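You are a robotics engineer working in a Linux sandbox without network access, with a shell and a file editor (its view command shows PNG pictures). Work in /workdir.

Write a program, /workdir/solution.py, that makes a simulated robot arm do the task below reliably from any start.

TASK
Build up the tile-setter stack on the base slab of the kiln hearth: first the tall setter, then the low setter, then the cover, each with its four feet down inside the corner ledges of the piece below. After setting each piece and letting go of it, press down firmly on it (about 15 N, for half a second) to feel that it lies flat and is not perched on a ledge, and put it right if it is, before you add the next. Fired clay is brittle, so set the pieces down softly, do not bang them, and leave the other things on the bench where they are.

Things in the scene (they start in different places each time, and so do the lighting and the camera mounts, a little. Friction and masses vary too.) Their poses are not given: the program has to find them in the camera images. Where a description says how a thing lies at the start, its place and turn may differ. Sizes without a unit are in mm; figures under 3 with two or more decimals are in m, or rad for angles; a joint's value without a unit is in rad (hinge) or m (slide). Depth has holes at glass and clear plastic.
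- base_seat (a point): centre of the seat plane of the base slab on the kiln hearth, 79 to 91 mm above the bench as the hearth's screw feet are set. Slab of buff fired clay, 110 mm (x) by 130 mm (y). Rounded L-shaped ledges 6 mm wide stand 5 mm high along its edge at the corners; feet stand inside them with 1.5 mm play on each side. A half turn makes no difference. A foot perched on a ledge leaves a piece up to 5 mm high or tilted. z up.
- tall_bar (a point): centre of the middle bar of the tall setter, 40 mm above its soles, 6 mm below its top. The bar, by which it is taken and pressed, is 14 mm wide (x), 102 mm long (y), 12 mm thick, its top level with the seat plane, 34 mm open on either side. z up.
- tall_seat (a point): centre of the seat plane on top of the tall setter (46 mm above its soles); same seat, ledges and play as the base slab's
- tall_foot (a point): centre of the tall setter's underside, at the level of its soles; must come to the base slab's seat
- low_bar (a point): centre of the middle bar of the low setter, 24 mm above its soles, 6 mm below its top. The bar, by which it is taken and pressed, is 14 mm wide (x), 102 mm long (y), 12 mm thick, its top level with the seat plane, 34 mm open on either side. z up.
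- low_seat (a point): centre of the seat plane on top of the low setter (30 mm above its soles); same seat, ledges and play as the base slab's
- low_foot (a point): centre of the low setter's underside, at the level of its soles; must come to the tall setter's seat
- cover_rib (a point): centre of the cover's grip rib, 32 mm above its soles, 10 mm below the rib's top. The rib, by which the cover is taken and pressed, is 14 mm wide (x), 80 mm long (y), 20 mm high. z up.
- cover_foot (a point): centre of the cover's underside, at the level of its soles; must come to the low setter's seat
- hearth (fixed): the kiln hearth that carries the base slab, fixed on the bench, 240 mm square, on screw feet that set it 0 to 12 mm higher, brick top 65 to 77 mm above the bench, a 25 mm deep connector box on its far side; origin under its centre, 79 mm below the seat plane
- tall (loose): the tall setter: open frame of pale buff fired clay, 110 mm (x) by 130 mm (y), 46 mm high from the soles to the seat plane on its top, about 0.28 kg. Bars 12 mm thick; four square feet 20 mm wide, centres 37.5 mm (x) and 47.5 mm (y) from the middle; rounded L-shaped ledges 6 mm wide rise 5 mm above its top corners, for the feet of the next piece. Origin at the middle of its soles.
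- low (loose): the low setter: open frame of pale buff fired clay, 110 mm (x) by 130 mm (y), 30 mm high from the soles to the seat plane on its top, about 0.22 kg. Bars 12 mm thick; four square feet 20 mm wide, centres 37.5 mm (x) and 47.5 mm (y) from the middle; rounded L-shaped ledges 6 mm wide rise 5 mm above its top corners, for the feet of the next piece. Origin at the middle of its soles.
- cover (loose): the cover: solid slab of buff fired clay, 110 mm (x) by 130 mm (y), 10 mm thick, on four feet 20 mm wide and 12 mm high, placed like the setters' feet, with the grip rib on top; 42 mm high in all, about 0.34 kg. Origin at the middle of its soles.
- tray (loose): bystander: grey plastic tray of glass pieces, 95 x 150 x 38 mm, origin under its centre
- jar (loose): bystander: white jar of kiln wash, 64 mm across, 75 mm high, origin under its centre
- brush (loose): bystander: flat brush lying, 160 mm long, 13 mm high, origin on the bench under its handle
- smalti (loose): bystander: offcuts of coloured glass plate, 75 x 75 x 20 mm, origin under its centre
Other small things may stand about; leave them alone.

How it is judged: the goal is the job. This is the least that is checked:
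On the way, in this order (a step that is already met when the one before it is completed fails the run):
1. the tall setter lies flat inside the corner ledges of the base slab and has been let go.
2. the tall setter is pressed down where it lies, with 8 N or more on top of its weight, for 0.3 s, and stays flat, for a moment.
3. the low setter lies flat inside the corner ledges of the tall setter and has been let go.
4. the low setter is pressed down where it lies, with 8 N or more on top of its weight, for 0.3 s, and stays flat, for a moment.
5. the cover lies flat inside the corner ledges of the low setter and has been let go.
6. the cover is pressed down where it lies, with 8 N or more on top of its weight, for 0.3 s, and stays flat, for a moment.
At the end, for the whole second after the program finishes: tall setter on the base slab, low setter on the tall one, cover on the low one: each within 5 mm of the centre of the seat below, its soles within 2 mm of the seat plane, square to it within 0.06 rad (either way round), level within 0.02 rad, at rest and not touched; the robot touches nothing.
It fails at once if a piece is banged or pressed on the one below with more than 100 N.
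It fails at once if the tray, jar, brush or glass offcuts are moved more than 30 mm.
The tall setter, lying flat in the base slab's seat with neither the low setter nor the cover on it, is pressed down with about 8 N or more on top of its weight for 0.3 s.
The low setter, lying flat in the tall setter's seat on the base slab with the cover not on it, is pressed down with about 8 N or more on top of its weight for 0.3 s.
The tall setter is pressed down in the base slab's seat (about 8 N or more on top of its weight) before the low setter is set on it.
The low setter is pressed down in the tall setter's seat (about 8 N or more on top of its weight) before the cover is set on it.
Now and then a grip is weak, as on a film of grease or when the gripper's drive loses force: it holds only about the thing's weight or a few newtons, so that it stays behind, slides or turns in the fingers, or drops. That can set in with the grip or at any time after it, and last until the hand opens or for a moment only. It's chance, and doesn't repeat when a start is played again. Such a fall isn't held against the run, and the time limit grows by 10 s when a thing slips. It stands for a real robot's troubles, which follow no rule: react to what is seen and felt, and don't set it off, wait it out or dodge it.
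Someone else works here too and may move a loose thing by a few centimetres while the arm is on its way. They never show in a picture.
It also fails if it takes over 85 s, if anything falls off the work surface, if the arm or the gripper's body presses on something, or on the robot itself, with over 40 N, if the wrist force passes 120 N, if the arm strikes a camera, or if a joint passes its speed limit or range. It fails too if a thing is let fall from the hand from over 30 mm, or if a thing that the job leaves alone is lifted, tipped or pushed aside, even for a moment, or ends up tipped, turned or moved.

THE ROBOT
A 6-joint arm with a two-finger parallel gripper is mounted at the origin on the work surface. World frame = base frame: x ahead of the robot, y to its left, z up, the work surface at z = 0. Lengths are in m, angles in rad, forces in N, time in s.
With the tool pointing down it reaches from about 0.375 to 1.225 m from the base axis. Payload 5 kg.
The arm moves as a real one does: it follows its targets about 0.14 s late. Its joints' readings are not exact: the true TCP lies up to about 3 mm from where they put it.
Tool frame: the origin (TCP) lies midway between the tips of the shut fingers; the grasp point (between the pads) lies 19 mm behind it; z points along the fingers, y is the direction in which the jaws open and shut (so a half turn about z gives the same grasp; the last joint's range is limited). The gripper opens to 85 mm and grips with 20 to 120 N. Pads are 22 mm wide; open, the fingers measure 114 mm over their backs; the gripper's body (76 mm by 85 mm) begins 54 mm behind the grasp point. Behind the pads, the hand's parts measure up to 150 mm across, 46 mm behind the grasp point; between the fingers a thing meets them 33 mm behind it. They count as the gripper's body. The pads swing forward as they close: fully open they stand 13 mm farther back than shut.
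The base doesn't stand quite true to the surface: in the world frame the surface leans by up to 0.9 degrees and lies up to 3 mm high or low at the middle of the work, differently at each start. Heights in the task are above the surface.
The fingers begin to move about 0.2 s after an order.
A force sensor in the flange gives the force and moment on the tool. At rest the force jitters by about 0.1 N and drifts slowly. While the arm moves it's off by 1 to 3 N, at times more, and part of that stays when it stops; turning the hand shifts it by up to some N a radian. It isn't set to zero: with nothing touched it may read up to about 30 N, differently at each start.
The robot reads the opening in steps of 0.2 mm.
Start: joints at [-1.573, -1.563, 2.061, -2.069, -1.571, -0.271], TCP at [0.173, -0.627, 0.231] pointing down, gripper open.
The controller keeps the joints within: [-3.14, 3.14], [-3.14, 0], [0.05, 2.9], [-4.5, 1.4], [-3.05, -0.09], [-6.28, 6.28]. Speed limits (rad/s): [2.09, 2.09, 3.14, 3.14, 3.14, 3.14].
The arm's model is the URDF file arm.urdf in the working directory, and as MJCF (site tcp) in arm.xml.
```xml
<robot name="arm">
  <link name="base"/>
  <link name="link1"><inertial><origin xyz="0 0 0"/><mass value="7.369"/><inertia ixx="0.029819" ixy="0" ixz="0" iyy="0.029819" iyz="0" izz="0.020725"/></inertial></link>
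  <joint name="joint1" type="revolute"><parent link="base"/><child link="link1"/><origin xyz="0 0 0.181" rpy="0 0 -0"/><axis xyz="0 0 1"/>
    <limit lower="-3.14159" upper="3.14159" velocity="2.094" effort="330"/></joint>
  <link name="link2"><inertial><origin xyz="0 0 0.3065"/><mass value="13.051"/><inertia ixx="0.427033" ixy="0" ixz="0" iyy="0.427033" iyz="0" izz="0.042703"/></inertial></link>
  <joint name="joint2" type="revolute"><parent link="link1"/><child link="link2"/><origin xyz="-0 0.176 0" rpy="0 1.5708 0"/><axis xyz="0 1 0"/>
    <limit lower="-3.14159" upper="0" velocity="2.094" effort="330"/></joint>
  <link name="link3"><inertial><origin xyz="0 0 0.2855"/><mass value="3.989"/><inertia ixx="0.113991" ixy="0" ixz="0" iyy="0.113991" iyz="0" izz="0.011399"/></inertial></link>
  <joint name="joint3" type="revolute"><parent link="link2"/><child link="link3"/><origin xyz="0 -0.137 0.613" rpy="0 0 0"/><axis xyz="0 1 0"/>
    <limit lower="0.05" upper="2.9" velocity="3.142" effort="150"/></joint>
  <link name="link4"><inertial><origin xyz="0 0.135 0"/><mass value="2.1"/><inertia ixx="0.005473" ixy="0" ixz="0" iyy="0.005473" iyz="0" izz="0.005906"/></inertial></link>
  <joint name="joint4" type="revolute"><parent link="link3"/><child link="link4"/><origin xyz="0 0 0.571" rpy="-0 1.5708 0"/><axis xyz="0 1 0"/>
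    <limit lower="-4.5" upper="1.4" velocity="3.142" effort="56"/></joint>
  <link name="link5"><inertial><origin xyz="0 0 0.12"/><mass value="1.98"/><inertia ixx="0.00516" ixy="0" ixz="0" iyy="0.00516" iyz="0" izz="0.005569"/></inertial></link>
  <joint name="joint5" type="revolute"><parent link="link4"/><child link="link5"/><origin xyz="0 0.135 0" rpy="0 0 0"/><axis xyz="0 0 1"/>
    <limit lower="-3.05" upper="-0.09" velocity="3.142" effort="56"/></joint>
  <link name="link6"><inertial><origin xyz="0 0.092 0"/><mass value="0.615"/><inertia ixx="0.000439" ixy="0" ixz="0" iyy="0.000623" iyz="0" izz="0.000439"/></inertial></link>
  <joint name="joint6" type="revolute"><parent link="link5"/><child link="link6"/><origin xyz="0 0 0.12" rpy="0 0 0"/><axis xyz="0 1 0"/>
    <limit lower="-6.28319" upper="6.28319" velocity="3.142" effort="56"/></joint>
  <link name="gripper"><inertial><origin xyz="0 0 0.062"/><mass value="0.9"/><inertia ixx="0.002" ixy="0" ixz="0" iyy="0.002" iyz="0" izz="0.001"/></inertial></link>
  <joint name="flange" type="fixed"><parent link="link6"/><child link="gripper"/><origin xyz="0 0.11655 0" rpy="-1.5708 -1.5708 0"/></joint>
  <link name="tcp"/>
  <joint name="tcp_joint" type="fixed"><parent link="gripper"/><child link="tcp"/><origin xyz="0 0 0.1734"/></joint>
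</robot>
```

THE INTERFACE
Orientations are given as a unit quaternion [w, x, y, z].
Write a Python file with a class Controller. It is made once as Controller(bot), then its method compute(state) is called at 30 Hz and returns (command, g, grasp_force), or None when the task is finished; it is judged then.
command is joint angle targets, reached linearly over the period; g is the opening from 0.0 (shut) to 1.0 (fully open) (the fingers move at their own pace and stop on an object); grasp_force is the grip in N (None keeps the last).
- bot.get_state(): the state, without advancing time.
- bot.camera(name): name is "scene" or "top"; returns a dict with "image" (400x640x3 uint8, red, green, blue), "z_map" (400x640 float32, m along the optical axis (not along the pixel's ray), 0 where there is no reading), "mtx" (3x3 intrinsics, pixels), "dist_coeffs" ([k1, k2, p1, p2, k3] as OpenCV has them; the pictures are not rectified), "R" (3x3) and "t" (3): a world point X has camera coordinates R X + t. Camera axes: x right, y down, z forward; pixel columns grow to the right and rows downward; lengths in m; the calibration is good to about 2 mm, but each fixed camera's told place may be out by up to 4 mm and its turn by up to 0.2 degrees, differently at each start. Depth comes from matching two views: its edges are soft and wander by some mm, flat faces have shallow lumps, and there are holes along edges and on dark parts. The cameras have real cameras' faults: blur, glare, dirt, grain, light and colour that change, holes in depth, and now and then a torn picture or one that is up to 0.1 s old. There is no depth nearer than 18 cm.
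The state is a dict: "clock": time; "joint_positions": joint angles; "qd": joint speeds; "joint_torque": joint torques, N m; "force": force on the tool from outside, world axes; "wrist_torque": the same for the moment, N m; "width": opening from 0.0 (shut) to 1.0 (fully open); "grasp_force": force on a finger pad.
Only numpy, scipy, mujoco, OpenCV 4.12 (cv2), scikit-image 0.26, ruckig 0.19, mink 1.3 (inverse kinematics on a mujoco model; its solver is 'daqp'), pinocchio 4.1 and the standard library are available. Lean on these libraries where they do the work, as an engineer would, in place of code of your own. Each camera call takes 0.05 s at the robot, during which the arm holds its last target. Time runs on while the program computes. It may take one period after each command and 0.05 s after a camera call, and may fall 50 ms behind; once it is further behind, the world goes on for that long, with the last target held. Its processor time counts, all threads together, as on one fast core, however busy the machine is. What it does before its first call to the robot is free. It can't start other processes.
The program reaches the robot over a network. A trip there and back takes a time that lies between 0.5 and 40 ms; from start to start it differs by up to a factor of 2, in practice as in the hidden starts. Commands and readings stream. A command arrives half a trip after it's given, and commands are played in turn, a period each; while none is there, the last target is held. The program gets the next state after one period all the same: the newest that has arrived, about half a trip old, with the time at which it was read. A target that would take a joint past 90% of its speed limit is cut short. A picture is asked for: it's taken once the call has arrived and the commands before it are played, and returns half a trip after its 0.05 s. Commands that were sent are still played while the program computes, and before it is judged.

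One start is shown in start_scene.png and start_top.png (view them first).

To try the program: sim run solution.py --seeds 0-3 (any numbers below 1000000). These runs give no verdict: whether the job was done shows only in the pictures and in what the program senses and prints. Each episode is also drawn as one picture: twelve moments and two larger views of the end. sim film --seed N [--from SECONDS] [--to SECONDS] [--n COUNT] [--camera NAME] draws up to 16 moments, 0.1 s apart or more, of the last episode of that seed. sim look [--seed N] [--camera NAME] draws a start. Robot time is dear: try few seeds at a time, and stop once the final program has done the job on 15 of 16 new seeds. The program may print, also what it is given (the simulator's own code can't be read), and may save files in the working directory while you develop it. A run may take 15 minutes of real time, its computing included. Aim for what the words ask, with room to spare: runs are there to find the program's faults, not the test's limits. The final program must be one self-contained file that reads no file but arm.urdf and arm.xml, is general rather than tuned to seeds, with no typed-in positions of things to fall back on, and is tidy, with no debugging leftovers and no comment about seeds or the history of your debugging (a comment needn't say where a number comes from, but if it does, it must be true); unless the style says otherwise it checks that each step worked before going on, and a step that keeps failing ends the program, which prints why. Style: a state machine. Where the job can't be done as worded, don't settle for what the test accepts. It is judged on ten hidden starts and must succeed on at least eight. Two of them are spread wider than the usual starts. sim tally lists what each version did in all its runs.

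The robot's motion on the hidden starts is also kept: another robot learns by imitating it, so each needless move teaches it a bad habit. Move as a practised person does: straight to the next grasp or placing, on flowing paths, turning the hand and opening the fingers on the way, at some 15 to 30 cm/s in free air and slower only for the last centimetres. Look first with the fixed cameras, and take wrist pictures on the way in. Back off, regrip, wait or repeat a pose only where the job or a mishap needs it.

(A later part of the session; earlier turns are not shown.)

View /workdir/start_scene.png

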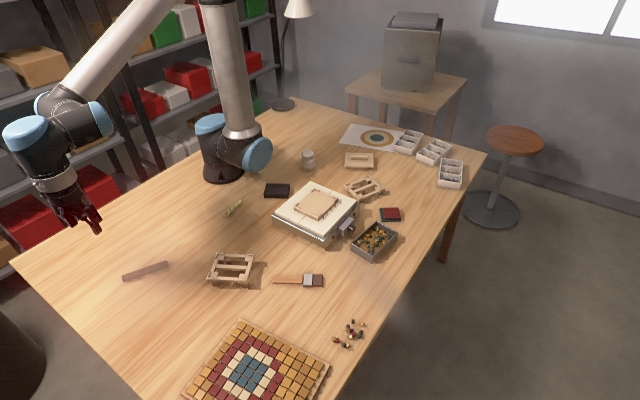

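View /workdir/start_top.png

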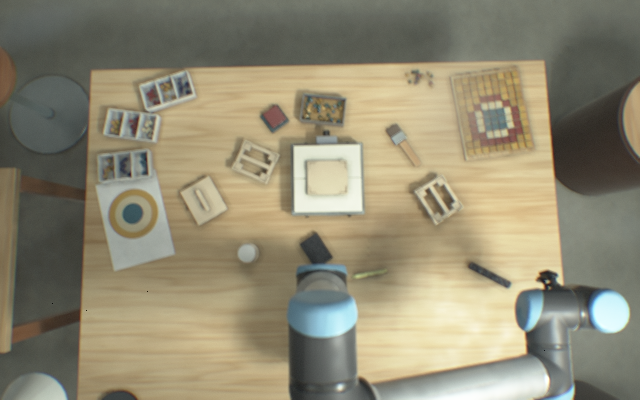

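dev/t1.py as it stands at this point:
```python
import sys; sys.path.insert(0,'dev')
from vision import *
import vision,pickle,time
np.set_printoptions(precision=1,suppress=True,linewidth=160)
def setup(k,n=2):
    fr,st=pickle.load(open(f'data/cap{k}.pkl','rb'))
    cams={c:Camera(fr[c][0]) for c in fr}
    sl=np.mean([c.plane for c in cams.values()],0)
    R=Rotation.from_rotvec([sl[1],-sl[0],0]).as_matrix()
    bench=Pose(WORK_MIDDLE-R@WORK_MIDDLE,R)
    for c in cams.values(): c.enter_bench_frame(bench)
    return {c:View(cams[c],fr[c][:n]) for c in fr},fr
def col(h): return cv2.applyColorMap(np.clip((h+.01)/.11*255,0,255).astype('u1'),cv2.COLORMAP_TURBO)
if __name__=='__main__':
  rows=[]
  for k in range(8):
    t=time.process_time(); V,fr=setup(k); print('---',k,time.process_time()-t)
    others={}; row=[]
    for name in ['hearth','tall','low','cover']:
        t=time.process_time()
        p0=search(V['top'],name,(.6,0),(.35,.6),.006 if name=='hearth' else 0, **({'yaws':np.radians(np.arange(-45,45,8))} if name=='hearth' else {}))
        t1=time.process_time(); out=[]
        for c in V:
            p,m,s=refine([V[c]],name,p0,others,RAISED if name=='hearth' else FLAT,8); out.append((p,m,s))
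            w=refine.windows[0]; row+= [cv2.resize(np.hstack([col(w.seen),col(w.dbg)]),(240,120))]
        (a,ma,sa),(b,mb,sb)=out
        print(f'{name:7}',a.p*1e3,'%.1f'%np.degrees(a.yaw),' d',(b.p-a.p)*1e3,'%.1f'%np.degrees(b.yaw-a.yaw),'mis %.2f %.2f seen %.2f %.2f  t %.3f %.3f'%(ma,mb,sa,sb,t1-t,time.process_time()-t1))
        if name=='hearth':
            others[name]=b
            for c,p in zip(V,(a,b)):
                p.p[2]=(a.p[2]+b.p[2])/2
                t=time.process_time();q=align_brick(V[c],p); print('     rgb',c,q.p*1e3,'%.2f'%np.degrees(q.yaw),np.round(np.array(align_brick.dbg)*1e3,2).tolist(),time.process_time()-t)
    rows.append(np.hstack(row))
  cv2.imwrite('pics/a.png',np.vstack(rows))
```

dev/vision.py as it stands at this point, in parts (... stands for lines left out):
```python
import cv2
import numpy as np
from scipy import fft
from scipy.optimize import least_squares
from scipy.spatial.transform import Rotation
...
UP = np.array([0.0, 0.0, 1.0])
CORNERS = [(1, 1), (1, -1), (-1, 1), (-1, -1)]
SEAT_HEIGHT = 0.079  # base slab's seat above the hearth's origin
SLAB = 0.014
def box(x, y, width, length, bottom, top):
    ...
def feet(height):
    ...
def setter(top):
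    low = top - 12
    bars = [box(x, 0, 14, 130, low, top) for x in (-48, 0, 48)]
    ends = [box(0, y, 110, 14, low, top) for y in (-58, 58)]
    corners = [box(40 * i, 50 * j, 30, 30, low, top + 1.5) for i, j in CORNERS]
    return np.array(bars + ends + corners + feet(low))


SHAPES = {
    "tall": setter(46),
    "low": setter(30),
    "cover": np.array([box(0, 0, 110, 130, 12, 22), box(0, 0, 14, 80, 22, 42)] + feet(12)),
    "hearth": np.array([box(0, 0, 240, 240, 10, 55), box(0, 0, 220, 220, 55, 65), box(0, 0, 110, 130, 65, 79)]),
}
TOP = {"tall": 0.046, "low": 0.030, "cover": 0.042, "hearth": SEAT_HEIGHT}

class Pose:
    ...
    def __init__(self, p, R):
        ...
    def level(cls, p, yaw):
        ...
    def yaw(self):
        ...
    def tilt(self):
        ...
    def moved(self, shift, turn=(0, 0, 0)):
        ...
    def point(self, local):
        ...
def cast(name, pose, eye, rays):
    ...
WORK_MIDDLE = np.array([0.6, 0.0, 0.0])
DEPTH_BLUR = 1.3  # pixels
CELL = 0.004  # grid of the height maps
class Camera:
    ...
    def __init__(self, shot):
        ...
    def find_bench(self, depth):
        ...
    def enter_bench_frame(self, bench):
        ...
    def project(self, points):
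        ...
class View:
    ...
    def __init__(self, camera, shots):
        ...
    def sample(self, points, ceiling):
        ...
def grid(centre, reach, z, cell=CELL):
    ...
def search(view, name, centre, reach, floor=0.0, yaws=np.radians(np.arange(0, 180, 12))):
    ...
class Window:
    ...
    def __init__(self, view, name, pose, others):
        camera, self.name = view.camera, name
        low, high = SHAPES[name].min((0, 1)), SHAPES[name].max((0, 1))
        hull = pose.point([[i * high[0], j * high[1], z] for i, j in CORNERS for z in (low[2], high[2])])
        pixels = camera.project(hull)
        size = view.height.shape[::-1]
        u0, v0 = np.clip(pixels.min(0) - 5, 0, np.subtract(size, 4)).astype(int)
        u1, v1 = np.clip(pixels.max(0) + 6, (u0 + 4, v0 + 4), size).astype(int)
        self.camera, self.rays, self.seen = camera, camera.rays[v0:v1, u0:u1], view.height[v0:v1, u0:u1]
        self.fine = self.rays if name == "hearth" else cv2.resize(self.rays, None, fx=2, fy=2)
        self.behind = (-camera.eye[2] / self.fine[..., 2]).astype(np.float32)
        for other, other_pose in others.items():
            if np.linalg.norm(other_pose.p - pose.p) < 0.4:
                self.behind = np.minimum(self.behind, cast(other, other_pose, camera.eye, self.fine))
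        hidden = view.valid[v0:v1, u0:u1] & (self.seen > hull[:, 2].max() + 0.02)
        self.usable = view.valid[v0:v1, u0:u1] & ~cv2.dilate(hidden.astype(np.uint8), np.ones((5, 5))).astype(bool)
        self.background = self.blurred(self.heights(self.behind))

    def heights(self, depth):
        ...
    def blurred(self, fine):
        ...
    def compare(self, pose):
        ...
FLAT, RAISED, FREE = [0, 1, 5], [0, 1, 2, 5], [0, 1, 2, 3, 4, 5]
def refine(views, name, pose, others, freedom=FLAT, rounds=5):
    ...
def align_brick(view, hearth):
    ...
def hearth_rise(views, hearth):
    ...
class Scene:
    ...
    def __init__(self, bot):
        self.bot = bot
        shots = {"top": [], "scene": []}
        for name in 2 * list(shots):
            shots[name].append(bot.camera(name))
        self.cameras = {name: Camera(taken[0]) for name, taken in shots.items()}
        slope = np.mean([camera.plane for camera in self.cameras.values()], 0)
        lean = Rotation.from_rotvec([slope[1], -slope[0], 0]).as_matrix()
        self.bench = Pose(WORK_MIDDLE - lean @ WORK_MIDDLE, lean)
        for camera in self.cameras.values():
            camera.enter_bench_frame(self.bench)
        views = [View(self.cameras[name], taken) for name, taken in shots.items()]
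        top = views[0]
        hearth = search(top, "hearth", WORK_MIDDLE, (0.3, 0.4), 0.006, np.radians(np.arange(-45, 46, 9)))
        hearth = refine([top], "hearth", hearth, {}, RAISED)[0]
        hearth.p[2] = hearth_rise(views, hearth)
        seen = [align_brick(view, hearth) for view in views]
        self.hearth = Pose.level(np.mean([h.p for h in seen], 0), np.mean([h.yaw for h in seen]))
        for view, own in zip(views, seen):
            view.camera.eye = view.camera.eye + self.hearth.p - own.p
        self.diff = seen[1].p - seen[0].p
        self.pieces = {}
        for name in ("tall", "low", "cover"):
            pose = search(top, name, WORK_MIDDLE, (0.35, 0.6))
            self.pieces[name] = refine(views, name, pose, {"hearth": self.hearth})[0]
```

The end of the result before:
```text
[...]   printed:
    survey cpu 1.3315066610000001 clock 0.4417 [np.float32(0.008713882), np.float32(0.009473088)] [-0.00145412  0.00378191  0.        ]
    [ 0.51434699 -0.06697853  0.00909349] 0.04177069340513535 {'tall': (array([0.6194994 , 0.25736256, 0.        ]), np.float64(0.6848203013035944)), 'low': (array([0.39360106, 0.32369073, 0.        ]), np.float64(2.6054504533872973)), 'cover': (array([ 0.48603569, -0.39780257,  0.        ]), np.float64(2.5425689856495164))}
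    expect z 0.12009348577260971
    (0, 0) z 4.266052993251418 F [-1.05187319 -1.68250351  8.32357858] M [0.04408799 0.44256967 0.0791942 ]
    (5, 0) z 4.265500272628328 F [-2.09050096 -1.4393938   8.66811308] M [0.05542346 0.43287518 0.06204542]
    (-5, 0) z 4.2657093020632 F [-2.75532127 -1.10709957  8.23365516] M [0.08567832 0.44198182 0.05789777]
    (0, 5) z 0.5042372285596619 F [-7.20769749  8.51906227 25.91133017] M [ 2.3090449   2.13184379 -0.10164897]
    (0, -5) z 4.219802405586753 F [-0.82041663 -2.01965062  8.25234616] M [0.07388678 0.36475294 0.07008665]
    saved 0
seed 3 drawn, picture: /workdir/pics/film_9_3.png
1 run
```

```bash
cd /workdir; cat > dev/plot.py <<'E'
import pickle,numpy as np,cv2,sys
from scipy.spatial.transform import Rotation
def plot(t,series,out,W=1800,H=190,tags=None):
    im=np.full((H*len(series),W,3),255,'u1'); cols=[(0,0,220),(0,150,0),(220,0,0),(0,0,0),(200,0,200)]
    X=(60+(t-t[0])/(t[-1]-t[0])*(W-70))
    for i,(n,Y) in enumerate(series):
        Y=np.array(Y,float).reshape(len(t),-1); lo,hi=np.nanmin(Y),np.nanmax(Y)+1e-9
        f=lambda y:i*H+H-8-(y-lo)/(hi-lo)*(H-22)
        st=10**np.floor(np.log10((hi-lo)/2)); st*= 1 if (hi-lo)/st<8 else 2
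        for g in np.arange(np.ceil(lo/st)*st,hi,st):
            cv2.line(im,(60,int(f(g))),(W,int(f(g))),(225,)*3); cv2.putText(im,'%.4g'%round(g,6),(2,int(f(g))+4),0,.4,(0,0,0))
        for s in np.arange(np.ceil(t[0]),t[-1]):
            x=int(np.interp(s,t,X)); cv2.line(im,(x,i*H),(x,i*H+H),(225,)*3); cv2.putText(im,'%d'%s,(x,i*H+H-2),0,.35,(90,90,90))
        for j in range(Y.shape[1]): cv2.polylines(im,[(np.c_[X,f(np.nan_to_num(Y[:,j]))]*16).astype('i4')],False,cols[j],1,cv2.LINE_AA,4)
        cv2.putText(im,n,(70,i*H+14),0,.5,(0,0,0)); cv2.line(im,(0,i*H),(W,i*H),(0,0,0))
    if tags:
        for k in range(len(t)):
            if k==0 or tags[k]!=tags[k-1]: cv2.line(im,(int(X[k]),0),(int(X[k]),len(im)),(0,180,255)); cv2.putText(im,tags[k],(int(X[k]),30+12*(k%3)),0,.4,(0,90,200))
    cv2.imwrite(out,im)
if __name__=='__main__':
    log,shots,info=pickle.load(open(sys.argv[1],'rb'))
    a,b=(float(sys.argv[2]),float(sys.argv[3])) if len(sys.argv)>2 else (0,1e9)
    log=[l for l in log if a<=l['clock']<=b]; G=lambda k:np.array([l[k] for l in log])
    R=Rotation.from_euler('z',info['hearth'][1]).as_matrix(); hp=info['hearth'][0]
    F=G('force')@R; M=G('wrist_torque')@R; at=(G('at')[:,:3]-hp)@R*1e3; go=(G('goal')[:,:3]-hp)@R*1e3
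    v=np.r_[0,np.linalg.norm(np.diff(at,axis=0),axis=1)/np.maximum(np.diff(G('clock')),1e-3)]
    plot(G('clock'),[('xy',np.c_[at[:,:2],go[:,:2]]),('z',np.c_[at[:,2],go[:,2]]),('speed',v),('F',F-F[0]),('M',M-M[0]),('width mm,grip',np.c_[G('width')*85,G('grasp_force'),G('g')*85])],'pics/a.png',tags=list(G('tag')))
E
python dev/plot.py data/exp0.pkl; cp pics/a.png pics/b.png; python dev/plot.py data/exp0.pkl 10.5 24
```

View /workdir/pics/b.png

View /workdir/pics/a.png

View /workdir/pics/film_9_3.png

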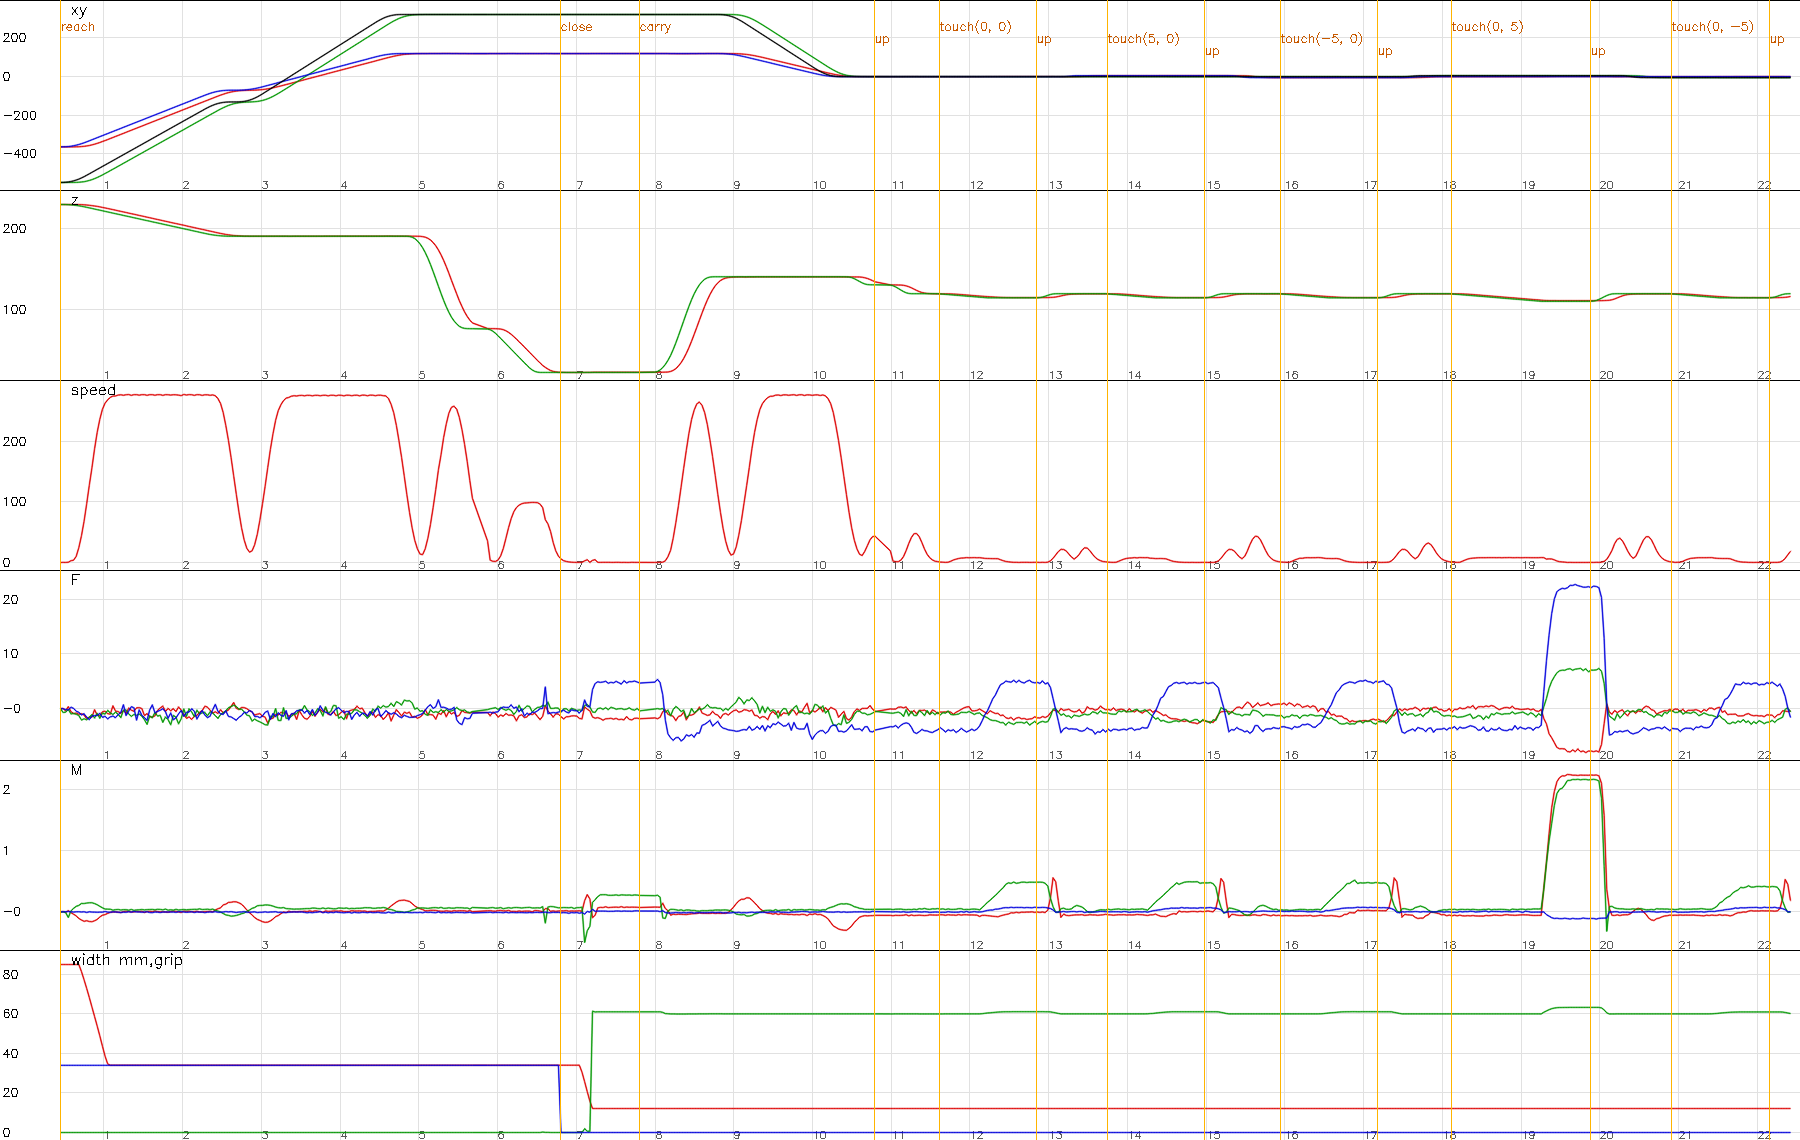

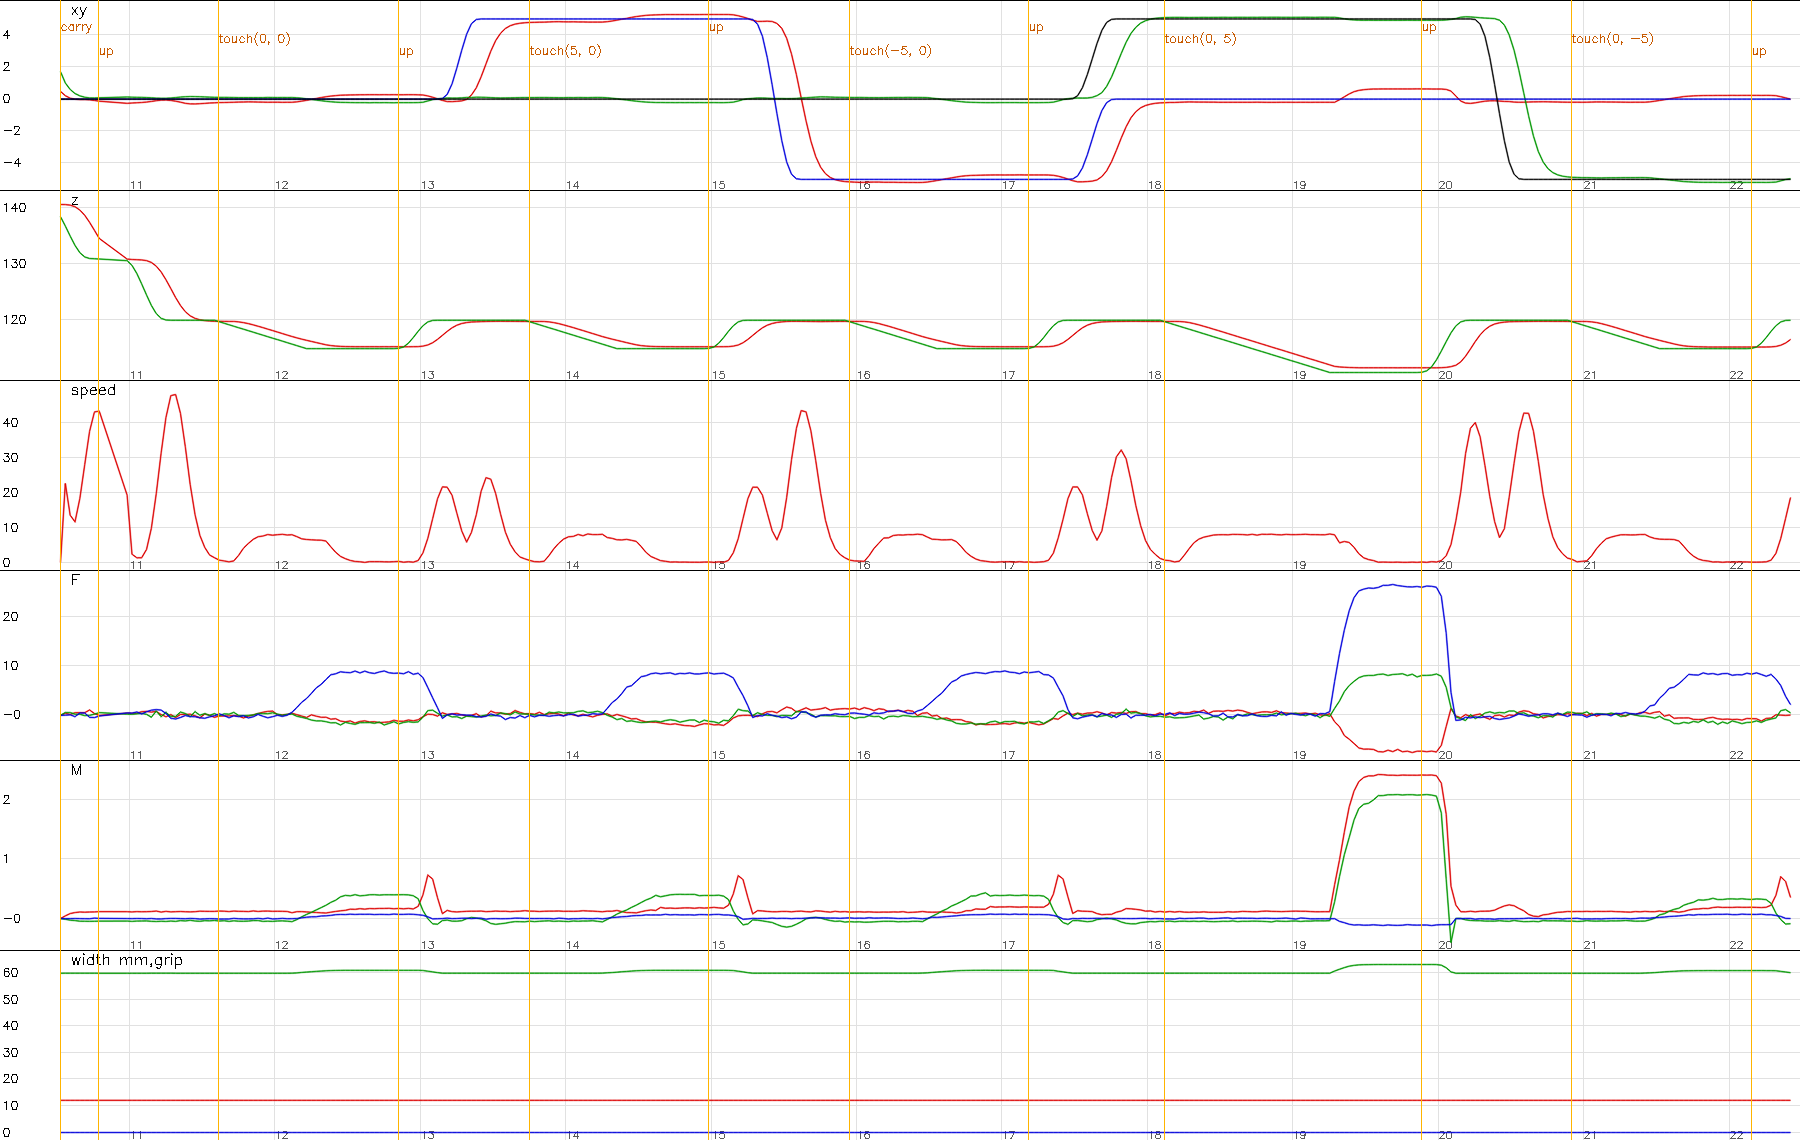

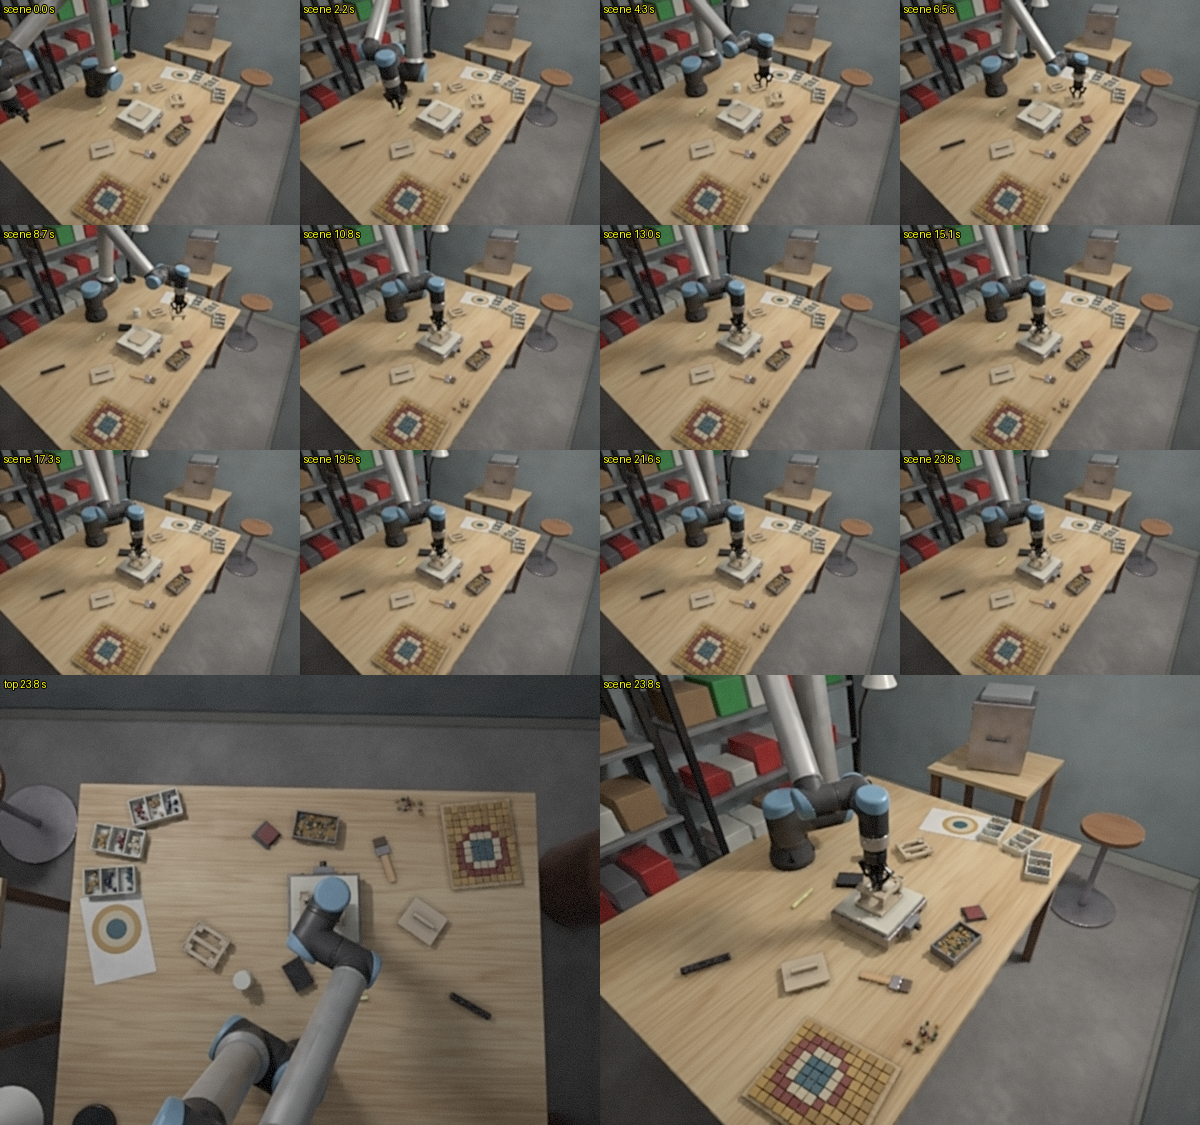

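```bash
cd /workdir; cat > dev/t3.py <<'E'
import sys; sys.path.insert(0,'dev')
from t1 import *
class Bot:
    def __init__(s,k): s.fr=pickle.load(open(f'data/cap{k}.pkl','rb'))[0]; s.n={'top':0,'scene':0}
    def camera(s,c): s.n[c]+=1; return s.fr[c][s.n[c]-1]
if __name__=='__main__':
  sc=Scene(Bot(3))
  log,shots,info=pickle.load(open(sys.argv[1],'rb'))
  rows=[]
  for tag,at,sh in shots:
    row=[]
    for c in sh:
        v=View(sc.cameras[c],[sh[c]])
        u,w=v.camera.project(at[:3]-[0,0,.02]).astype(int)
        f=lambda i:cv2.resize(i[w-45:w+45,u-45:u+45],None,fx=5,fy=5,interpolation=cv2.INTER_CUBIC)
        fl=max(0,at[2]-.032) if tag=='carry' else 0
        row+=[f(sh[c]['image'][...,::-1]),f(col(v.height-fl))]
        p=search(v,'tall',at[:2],.05,fl)
        p,m,s=refine([v],'tall',p,{'hearth':sc.hearth},FLAT,8); print(tag,c,(p.p-at[:3])@p.R*1e3,np.degrees(p.yaw-at[3]),m,s)
    rows.append(np.hstack(row))
  cv2.imwrite('pics/a.png',np.vstack(rows))
E
python dev/t3.py data/exp0.pkl
```

View /workdir/pics/a.png

```text
reach scene [  3.7  27.  -93. ] 182.8667878638294 0.2872705 0.7362162162162162
reach top [  9.7 -48.2 -93. ] 263.4350175856334 0.4998308 0.07309184993531695
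close scene [ -2.   27.1 -32.4] 179.62724202556194 0.26646155 0.5465367965367965
close top [  9.6 -34.4 -32.4] 261.4749011191732 0.46970063 0.0783558124598587
carry scene [ -2.3  21.6 -32. ] 179.43865389668696 0.13303198 0.5073929961089494
carry top [ -4.  19. -32.] 177.0653847795328 0.20265166 0.10238907849829351
```

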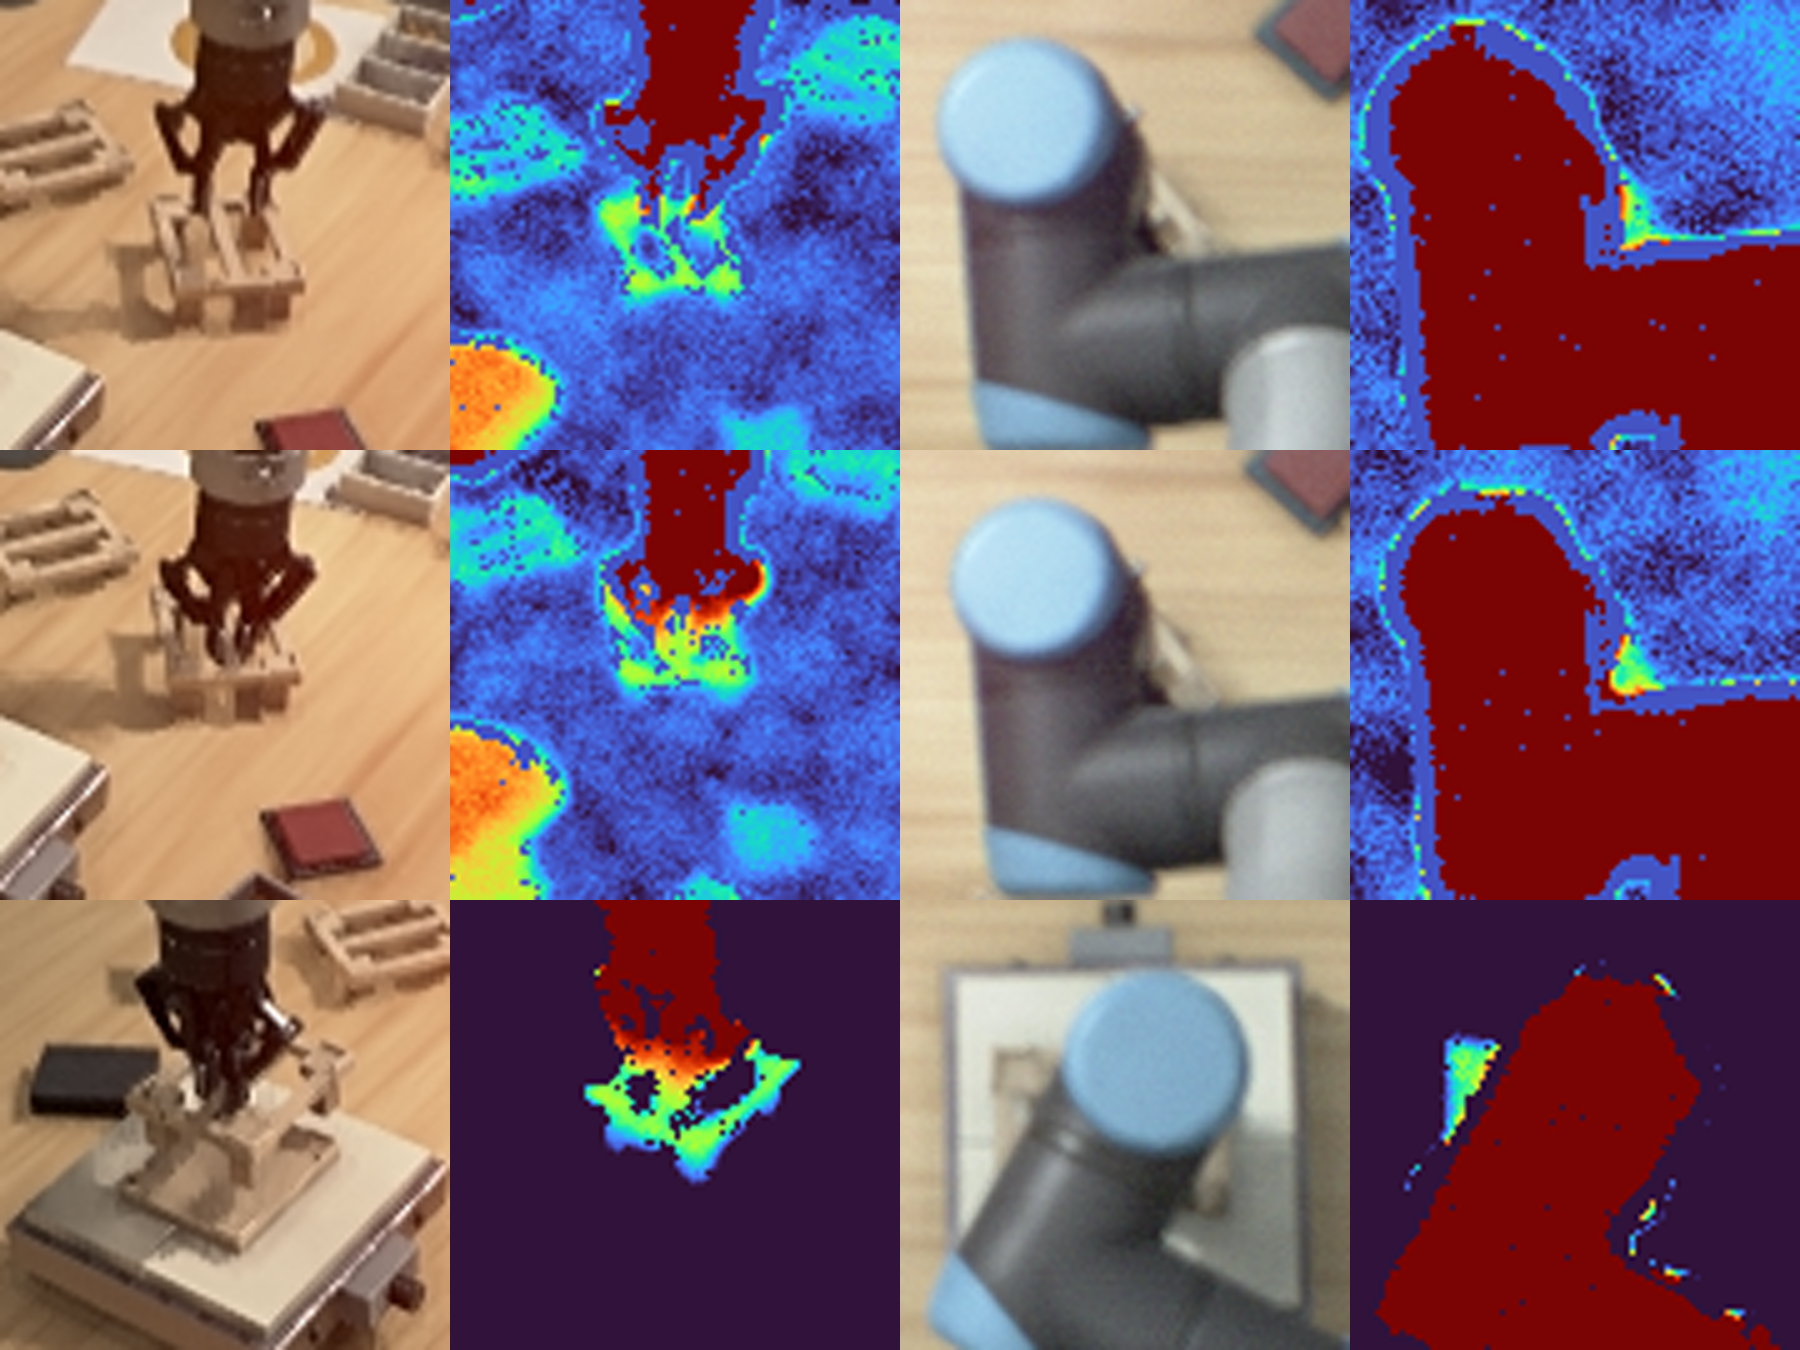

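```bash
cd /workdir; python - <<'E'
s=open('dev/vision.py').read()
s=s.replace('''box(0, 0, 110, 130, 65, 79)]),
''','''box(0, 0, 110, 130, 65, 79)]),
    "hand": np.array([box(0, 0, 62, 34, -5, 40), box(0, 0, 100, 44, 35, 55), box(0, 0, 140, 50, 50, 100),
                      box(0, 0, 92, 88, 68, 300)]),
''')
s=s.replace('''        for other, other_pose in others.items():
            if np.linalg.norm(other_pose.p - pose.p) < 0.4:
''','''        for other, other_pose in others.items():
            if other != "hand" and np.linalg.norm(other_pose.p - pose.p) < 0.4:
''')
s=s.replace('''        self.background = self''','''        if "hand" in others:
            self.usable &= np.isinf(cast("hand", others["hand"], camera.eye, self.rays)) 
        self.background = self''')
s=s.replace('''        views = [View(self.cameras[name], taken)''','''        self.shots = shots
        views = [View(self.cameras[name], taken)''')
open('dev/vision.py','w').write(s)
s=open('dev/exp.py').read()
s=s[:s.index('class Controller')]+'''
FLANGE=0.1734
def to_pose(g): return Pose(g[:3],Rotation.from_euler('zyx',g[3:]).as_matrix())
class Controller:
    def __init__(s,bot):
        s.arm=Arm(); s.bot=bot
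        st=bot.get_state(); s.arm.cfg.update(np.array(st['joint_positions']))
        s.sc=Scene(bot); print('clock',bot.get_state()['clock'],hearth_rise.dbg,s.sc.diff)
        s.B=s.sc.bench; s.goal=np.zeros(6); s.goal=s.hand(st); s.g=1.0; s.grip=60; s.log=[]; s.tag=''; s.gen=s.run(); s.shots=[]; s.truth={}
    def vec(s,P):
        e=Rotation.from_matrix(P.R).as_euler('zyx'); e[0]=s.goal[3]+(e[0]-s.goal[3]+np.pi)%(2*np.pi)-np.pi; return np.r_[P.p,e]
    def hand(s,st):
        p,R=s.arm.fk(st['joint_positions']); return s.vec(Pose((p-s.B.p)@s.B.R,s.B.R.T@R))
    def compute(s,st):
        s.st=st; s.at=s.hand(st); s.F=np.array(st['force']); s.M=np.array(st['wrist_torque'])
        try:
            if st['clock']>83: raise StopIteration
            next(s.gen)
        except StopIteration:
            k=0
            while os.path.exists(f'/workdir/data/exp{k}.pkl'): k+=1
            pickle.dump((s.log,s.shots,dict(hearth=(s.sc.hearth.p,s.sc.hearth.yaw),survey=s.sc.shots,truth=s.truth)),open(f'/workdir/data/exp{k}.pkl','wb')); print('saved',k); return None
        s.log.append(dict(st,goal=s.goal.copy(),at=s.at,tag=s.tag,g=s.g))
        P=to_pose(s.goal)
        return s.arm.ik(s.B.point(P.p),s.B.R@P.R),s.g,s.grip
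    def go(s,p,yaw=None,v=.28):
        a=s.goal.copy(); yield from s.line(np.r_[p,a[3] if yaw is None else a[3]+(yaw-a[3]+np.pi/2)%np.pi-np.pi/2,0,0],v)
    def line(s,b,v=.28):
        a=s.goal.copy()
        for f in profile(max(np.linalg.norm((b-a)[:3]),np.linalg.norm((b-a)[3:])*.2,1e-5),v,1.0):
            s.goal=a+f*(b-a); yield
    def wait(s,t):
        for _ in range(round(t/DT)): yield
    def snap(s,cams=('scene',)):
        sh={c:s.bot.camera(c) for c in cams}; s.shots.append((s.tag,s.goal.copy(),sh)); return View(s.sc.cameras['scene'],[sh['scene']])
    def zero(s):
        s.f0=np.mean([l['force'] for l in s.log[-3:]],0); s.m0=np.mean([l['wrist_torque'] for l in s.log[-3:]],0)
    def touch(s,v=.008,th=4,lim=.02):
        z=s.goal[2]
        while s.F[2]-s.f0[2]<th and s.goal[2]>z-lim:
            s.goal=s.goal-[0,0,v*DT,0,0,0]; yield
    def lat(s,r):
        H=s.sc.hearth; M=(s.M-s.m0)@H.R; Fz=(s.F-s.f0)[2]
        return np.array([(M[1]+r[0]*Fz)/r[2],(r[1]*Fz-M[0])/r[2]])
    def run(s):
        H=s.sc.hearth; seat=H.p[2]+.079; others={'hearth':H}; xy=H.p[:2].copy()
        for name in ('tall','low','cover'):
            P=s.sc.pieces[name]; s.g=34/85; top=TOP[name]; hold=top-.014; cz=max(seat+.03+hold,s.goal[2])
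            s.tag='reach'
            if name=='tall' and P.p[1]>0: yield from s.go([.45,-.2,.2])
            yield from s.go([*P.p[:2],min(cz,.2)],P.yaw)
            yield from s.go([*P.p[:2],top+.04]); s.tag='pick_'+name; v=s.snap()
            Q,m,sn=refine([v],name,search(v,name,P.p,.05,0,P.yaw+np.radians([-24,-12,0,12,24])),dict(others,hand=to_pose(s.goal)))
            print(name,'relook',(Q.p-P.p)*1e3,Q.yaw-P.yaw,m,sn)
            if np.linalg.norm(Q.p-P.p)>.008: P=Q; yield from s.go([*P.p[:2],top+.03],P.yaw)
            yield from s.go([*P.p[:2],hold],v=.1)
            s.tag='close'; s.g=0; yield from s.wait(.6); s.snap()
            cz=seat+.03+hold
            s.tag='carry'; yield from s.go([*P.p[:2],cz]); yield from s.go([*xy,cz],H.yaw)
            z=seat+hold
            yield from s.go([*xy,z+.014]); yield from s.wait(.3); s.tag='held_'+name; v=s.snap(('scene','top')); s.snap()
            Q,m,sn=refine([v],name,Pose.level([*xy,seat+.014],H.yaw),dict(others,hand=to_pose(s.goal)))
            print('held',(Q.p-H.p)@H.R*1e3,Q.yaw-H.yaw,m,sn); xy=xy-(Q.p-H.p)[:2]
            # corner first
            s.tag='tilt'; level=np.r_[xy,z,s.goal[3],0,0]; L=to_pose(level)
            c=np.array([.0475,.0575,0]); foot=np.r_[xy,seat]+H.R@c
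            T=Rotation.from_rotvec(H.R@[-.06,.072,0]).as_matrix()
            tilted=s.vec(Pose(foot+T@(L.p-foot),T@L.R))
            yield from s.line(tilted+np.r_[H.R@[-.005,-.005,.004],0,0,0],.05); yield from s.wait(.25); s.zero()
            s.tag='touch'; yield from s.touch(th=1.2); zt=s.at[2]; print('foot touch',(zt-tilted[2])*1e3)
            s.goal[2]=zt+.0015; yield from s.wait(.3); s.tag='slide'
            r=(foot-tilted[:3])@H.R-[0,0,FLANGE]; got=[None,None]
            for k in range(90):
                f=s.lat(r)
                for i in (0,1):
                    if got[i] is None:
                        if f[i]<-.6: got[i]=(s.at-tilted)[:3]@H.R[:,i]; s.goal[:3]+=H.R[:,i]*(got[i]-.0012-(s.goal-tilted)[:3]@H.R[:,i])
                        else: s.goal[:3]+=H.R[:,i]*.007*DT
                if None not in got: break
                yield
            print('walls at',got)
            s.tag='level'; b=level+(s.goal-tilted); yield from s.line(b,.04); yield from s.wait(.3)
            cen=b.copy()
            for i in (0,1):
                w=[]
                for sg in (1,-1):
                    s.zero(); s.tag='wall'
                    for k in range(45):
                        if s.lat([0,0,-FLANGE-hold])[i]*sg<-.5: break
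                        s.goal[:3]+=H.R[:,i]*sg*.004*DT; yield
                    w.append((s.at-cen)[:3]@H.R[:,i]); s.goal=cen.copy(); yield from s.wait(.35)
                print(' axis',i,np.array(w)*1e3); cen[:3]+=H.R[:,i]*np.mean(w); s.goal=cen.copy(); yield from s.wait(.3)
            print('true centre vs vision',(cen[:2]-H.p[:2])@H.R[:2,:2]*1e3,'vs corrected',(cen[:2]-xy)@H.R[:2,:2]*1e3); s.truth[name]=cen.copy()
            xy=cen[:2]; z=zt-tilted[2]+z
            for off in ([(3,0),(0,3),(3,3),(5,0),(-5,-5)] if name=='tall' else [])+[(0,0)]:
                p=np.r_[xy,0]+H.R@[off[0]/1e3,off[1]/1e3,0]
                if off!=(0,0) or name=='tall':
                    s.tag='up'; yield from s.go([*s.goal[:2],z+.007]); yield from s.go([*p[:2],z+.007]); yield from s.wait(.25)
                s.zero(); s.tag=f't{off}'; yield from s.touch(.006,7); yield from s.wait(.35)
                print(off,'z',(s.at[2]-z)*1e3,'F',(s.F-s.f0)@H.R,'M',(s.M-s.m0)@H.R)
            s.tag='release'; s.g=26/85; yield from s.wait(.45)
            yield from s.go([*xy,z+.020],v=.1); s.g=0; yield from s.wait(.5); s.zero()
            s.tag='press'; yield from s.touch(.006,4); yield from s.wait(.6); print('press',(s.at[2]-z)*1e3,(s.F-s.f0)@H.R,(s.M-s.m0)@H.R)
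            s.tag='off'; yield from s.go([*xy,z+.06]); s.tag='set_'+name; s.snap()
            others[name]=Pose.level([*H.p[:2],seat],H.yaw); seat+=top
'''
s=s.replace("DT=1/30","DT=1/30\nnp.set_printoptions(precision=2,suppress=True)")
open('dev/exp.py','w').write(s)
E
cat dev/vision.py dev/exp.py > dev/run_exp.py; sim run dev/run_exp.py --seeds 0
```

```text
seed 0: ran (72.43 s, 0.43 s of it while the program computed)
  peaks (forces smoothed over 0.04 s; joint_speed as a share of its limit): {'wrist_N': 62.89, 'joint_speed': 0.4}
  printed:
    clock 0.55 [np.float32(-0.00020441692), np.float32(0.001165457)] [-0.01  0.    0.  ]
    tall relook [-3.6   2.64  0.  ] -0.02091489483537856 0.20117743 0.8189873417721519
    held [ 2.91 -5.34 93.  ] 0.024258090039045527 0.22437097 0.5575935436537051
    foot touch 4.016267199722937
    walls at [np.float64(-0.005009759619120783), np.float64(-0.0014600324312230401)]
     axis 0 [3.31 3.31]
     axis 1 [-0.68 -0.74]
    true centre vs vision [-5.81  1.97] vs corrected [-2.9  -3.37]
    (3, 0) z 2.864337893766708 F [-7.28  2.76 32.76] M [ 0.81  2.01 -0.12]
    (0, 3) z 5.937861129557784 F [ 0.79  0.16 10.99] M [-0.09  0.19 -0.08]
    (3, 3) z 4.030267468107279 F [ 6.54 -2.06 -0.63] M [-0.79 -2.12 -0.16]
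    (5, 0) z 3.102204538471362 F [-3.58  0.21 18.43] M [-0.09  1.02 -0.01]
    (-5, -5) z 8.664254877995644 F [ 3.92  8.74 10.98] M [ 2.58 -0.78 -0.06]
    (0, 0) z 5.124326160501166 F [ 3.96  7.46 10.52] M [ 1.58 -0.81 -0.17]
    press 11.719792905175275 [-3.7   0.94 16.9 ] [0.29 1.06 0.  ]
    low relook [0.44 1.74 0.  ] -0.004891622580684429 0.24103719 0.677439024390244
    held [ -6.22   2.44 139.  ] -0.0005534199384507332 0.118242845 0.391987431264729
    foot touch -0.4678696829531481
    walls at [np.float64(0.0009260186556168594), np.float64(0.001357706749466574)]
     axis 0 [ 1.96 -0.85]
     axis 1 [ 2.04 -0.9 ]
    true centre vs vision [0.69 0.26] vs corrected [0.28 0.73]
    (0, 0) z 0.4990707796859728 F [-3.57  0.4  16.3 ] M [0.18 1.08 0.01]
    press 16.325032470654698 [-3.1  -0.39 15.34] [ 0.16  0.97 -0.  ]
    cover relook [-0.54  0.19  0.  ] 0.0038980602509974815 0.20690256 0.9066808059384942
    held [  1.29  -4.29 169.  ] -0.011141650303330891 0.092736885 0.5663430420711975
    foot touch 0.7821090957176591
    walls at [np.float64(0.003880798518488597), np.float64(-0.0023743576422669195)]
     axis 0 [ 1.76 -1.07]
     axis 1 [ 1.92 -1.02]
    true centre vs vision [2.43 1.42] vs corrected [ 3.03 -3.12]
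    (0, 0) z 0.07605804276430983 F [-2.9   0.52 14.74] M [ 0.29  0.83 -0.01]
    press 15.144673012790488 [-4.36  1.2  14.54] [0.22 1.22 0.  ]
    saved 1
seed 0 drawn, picture: /workdir/pics/film_10_0.png
1 run
```

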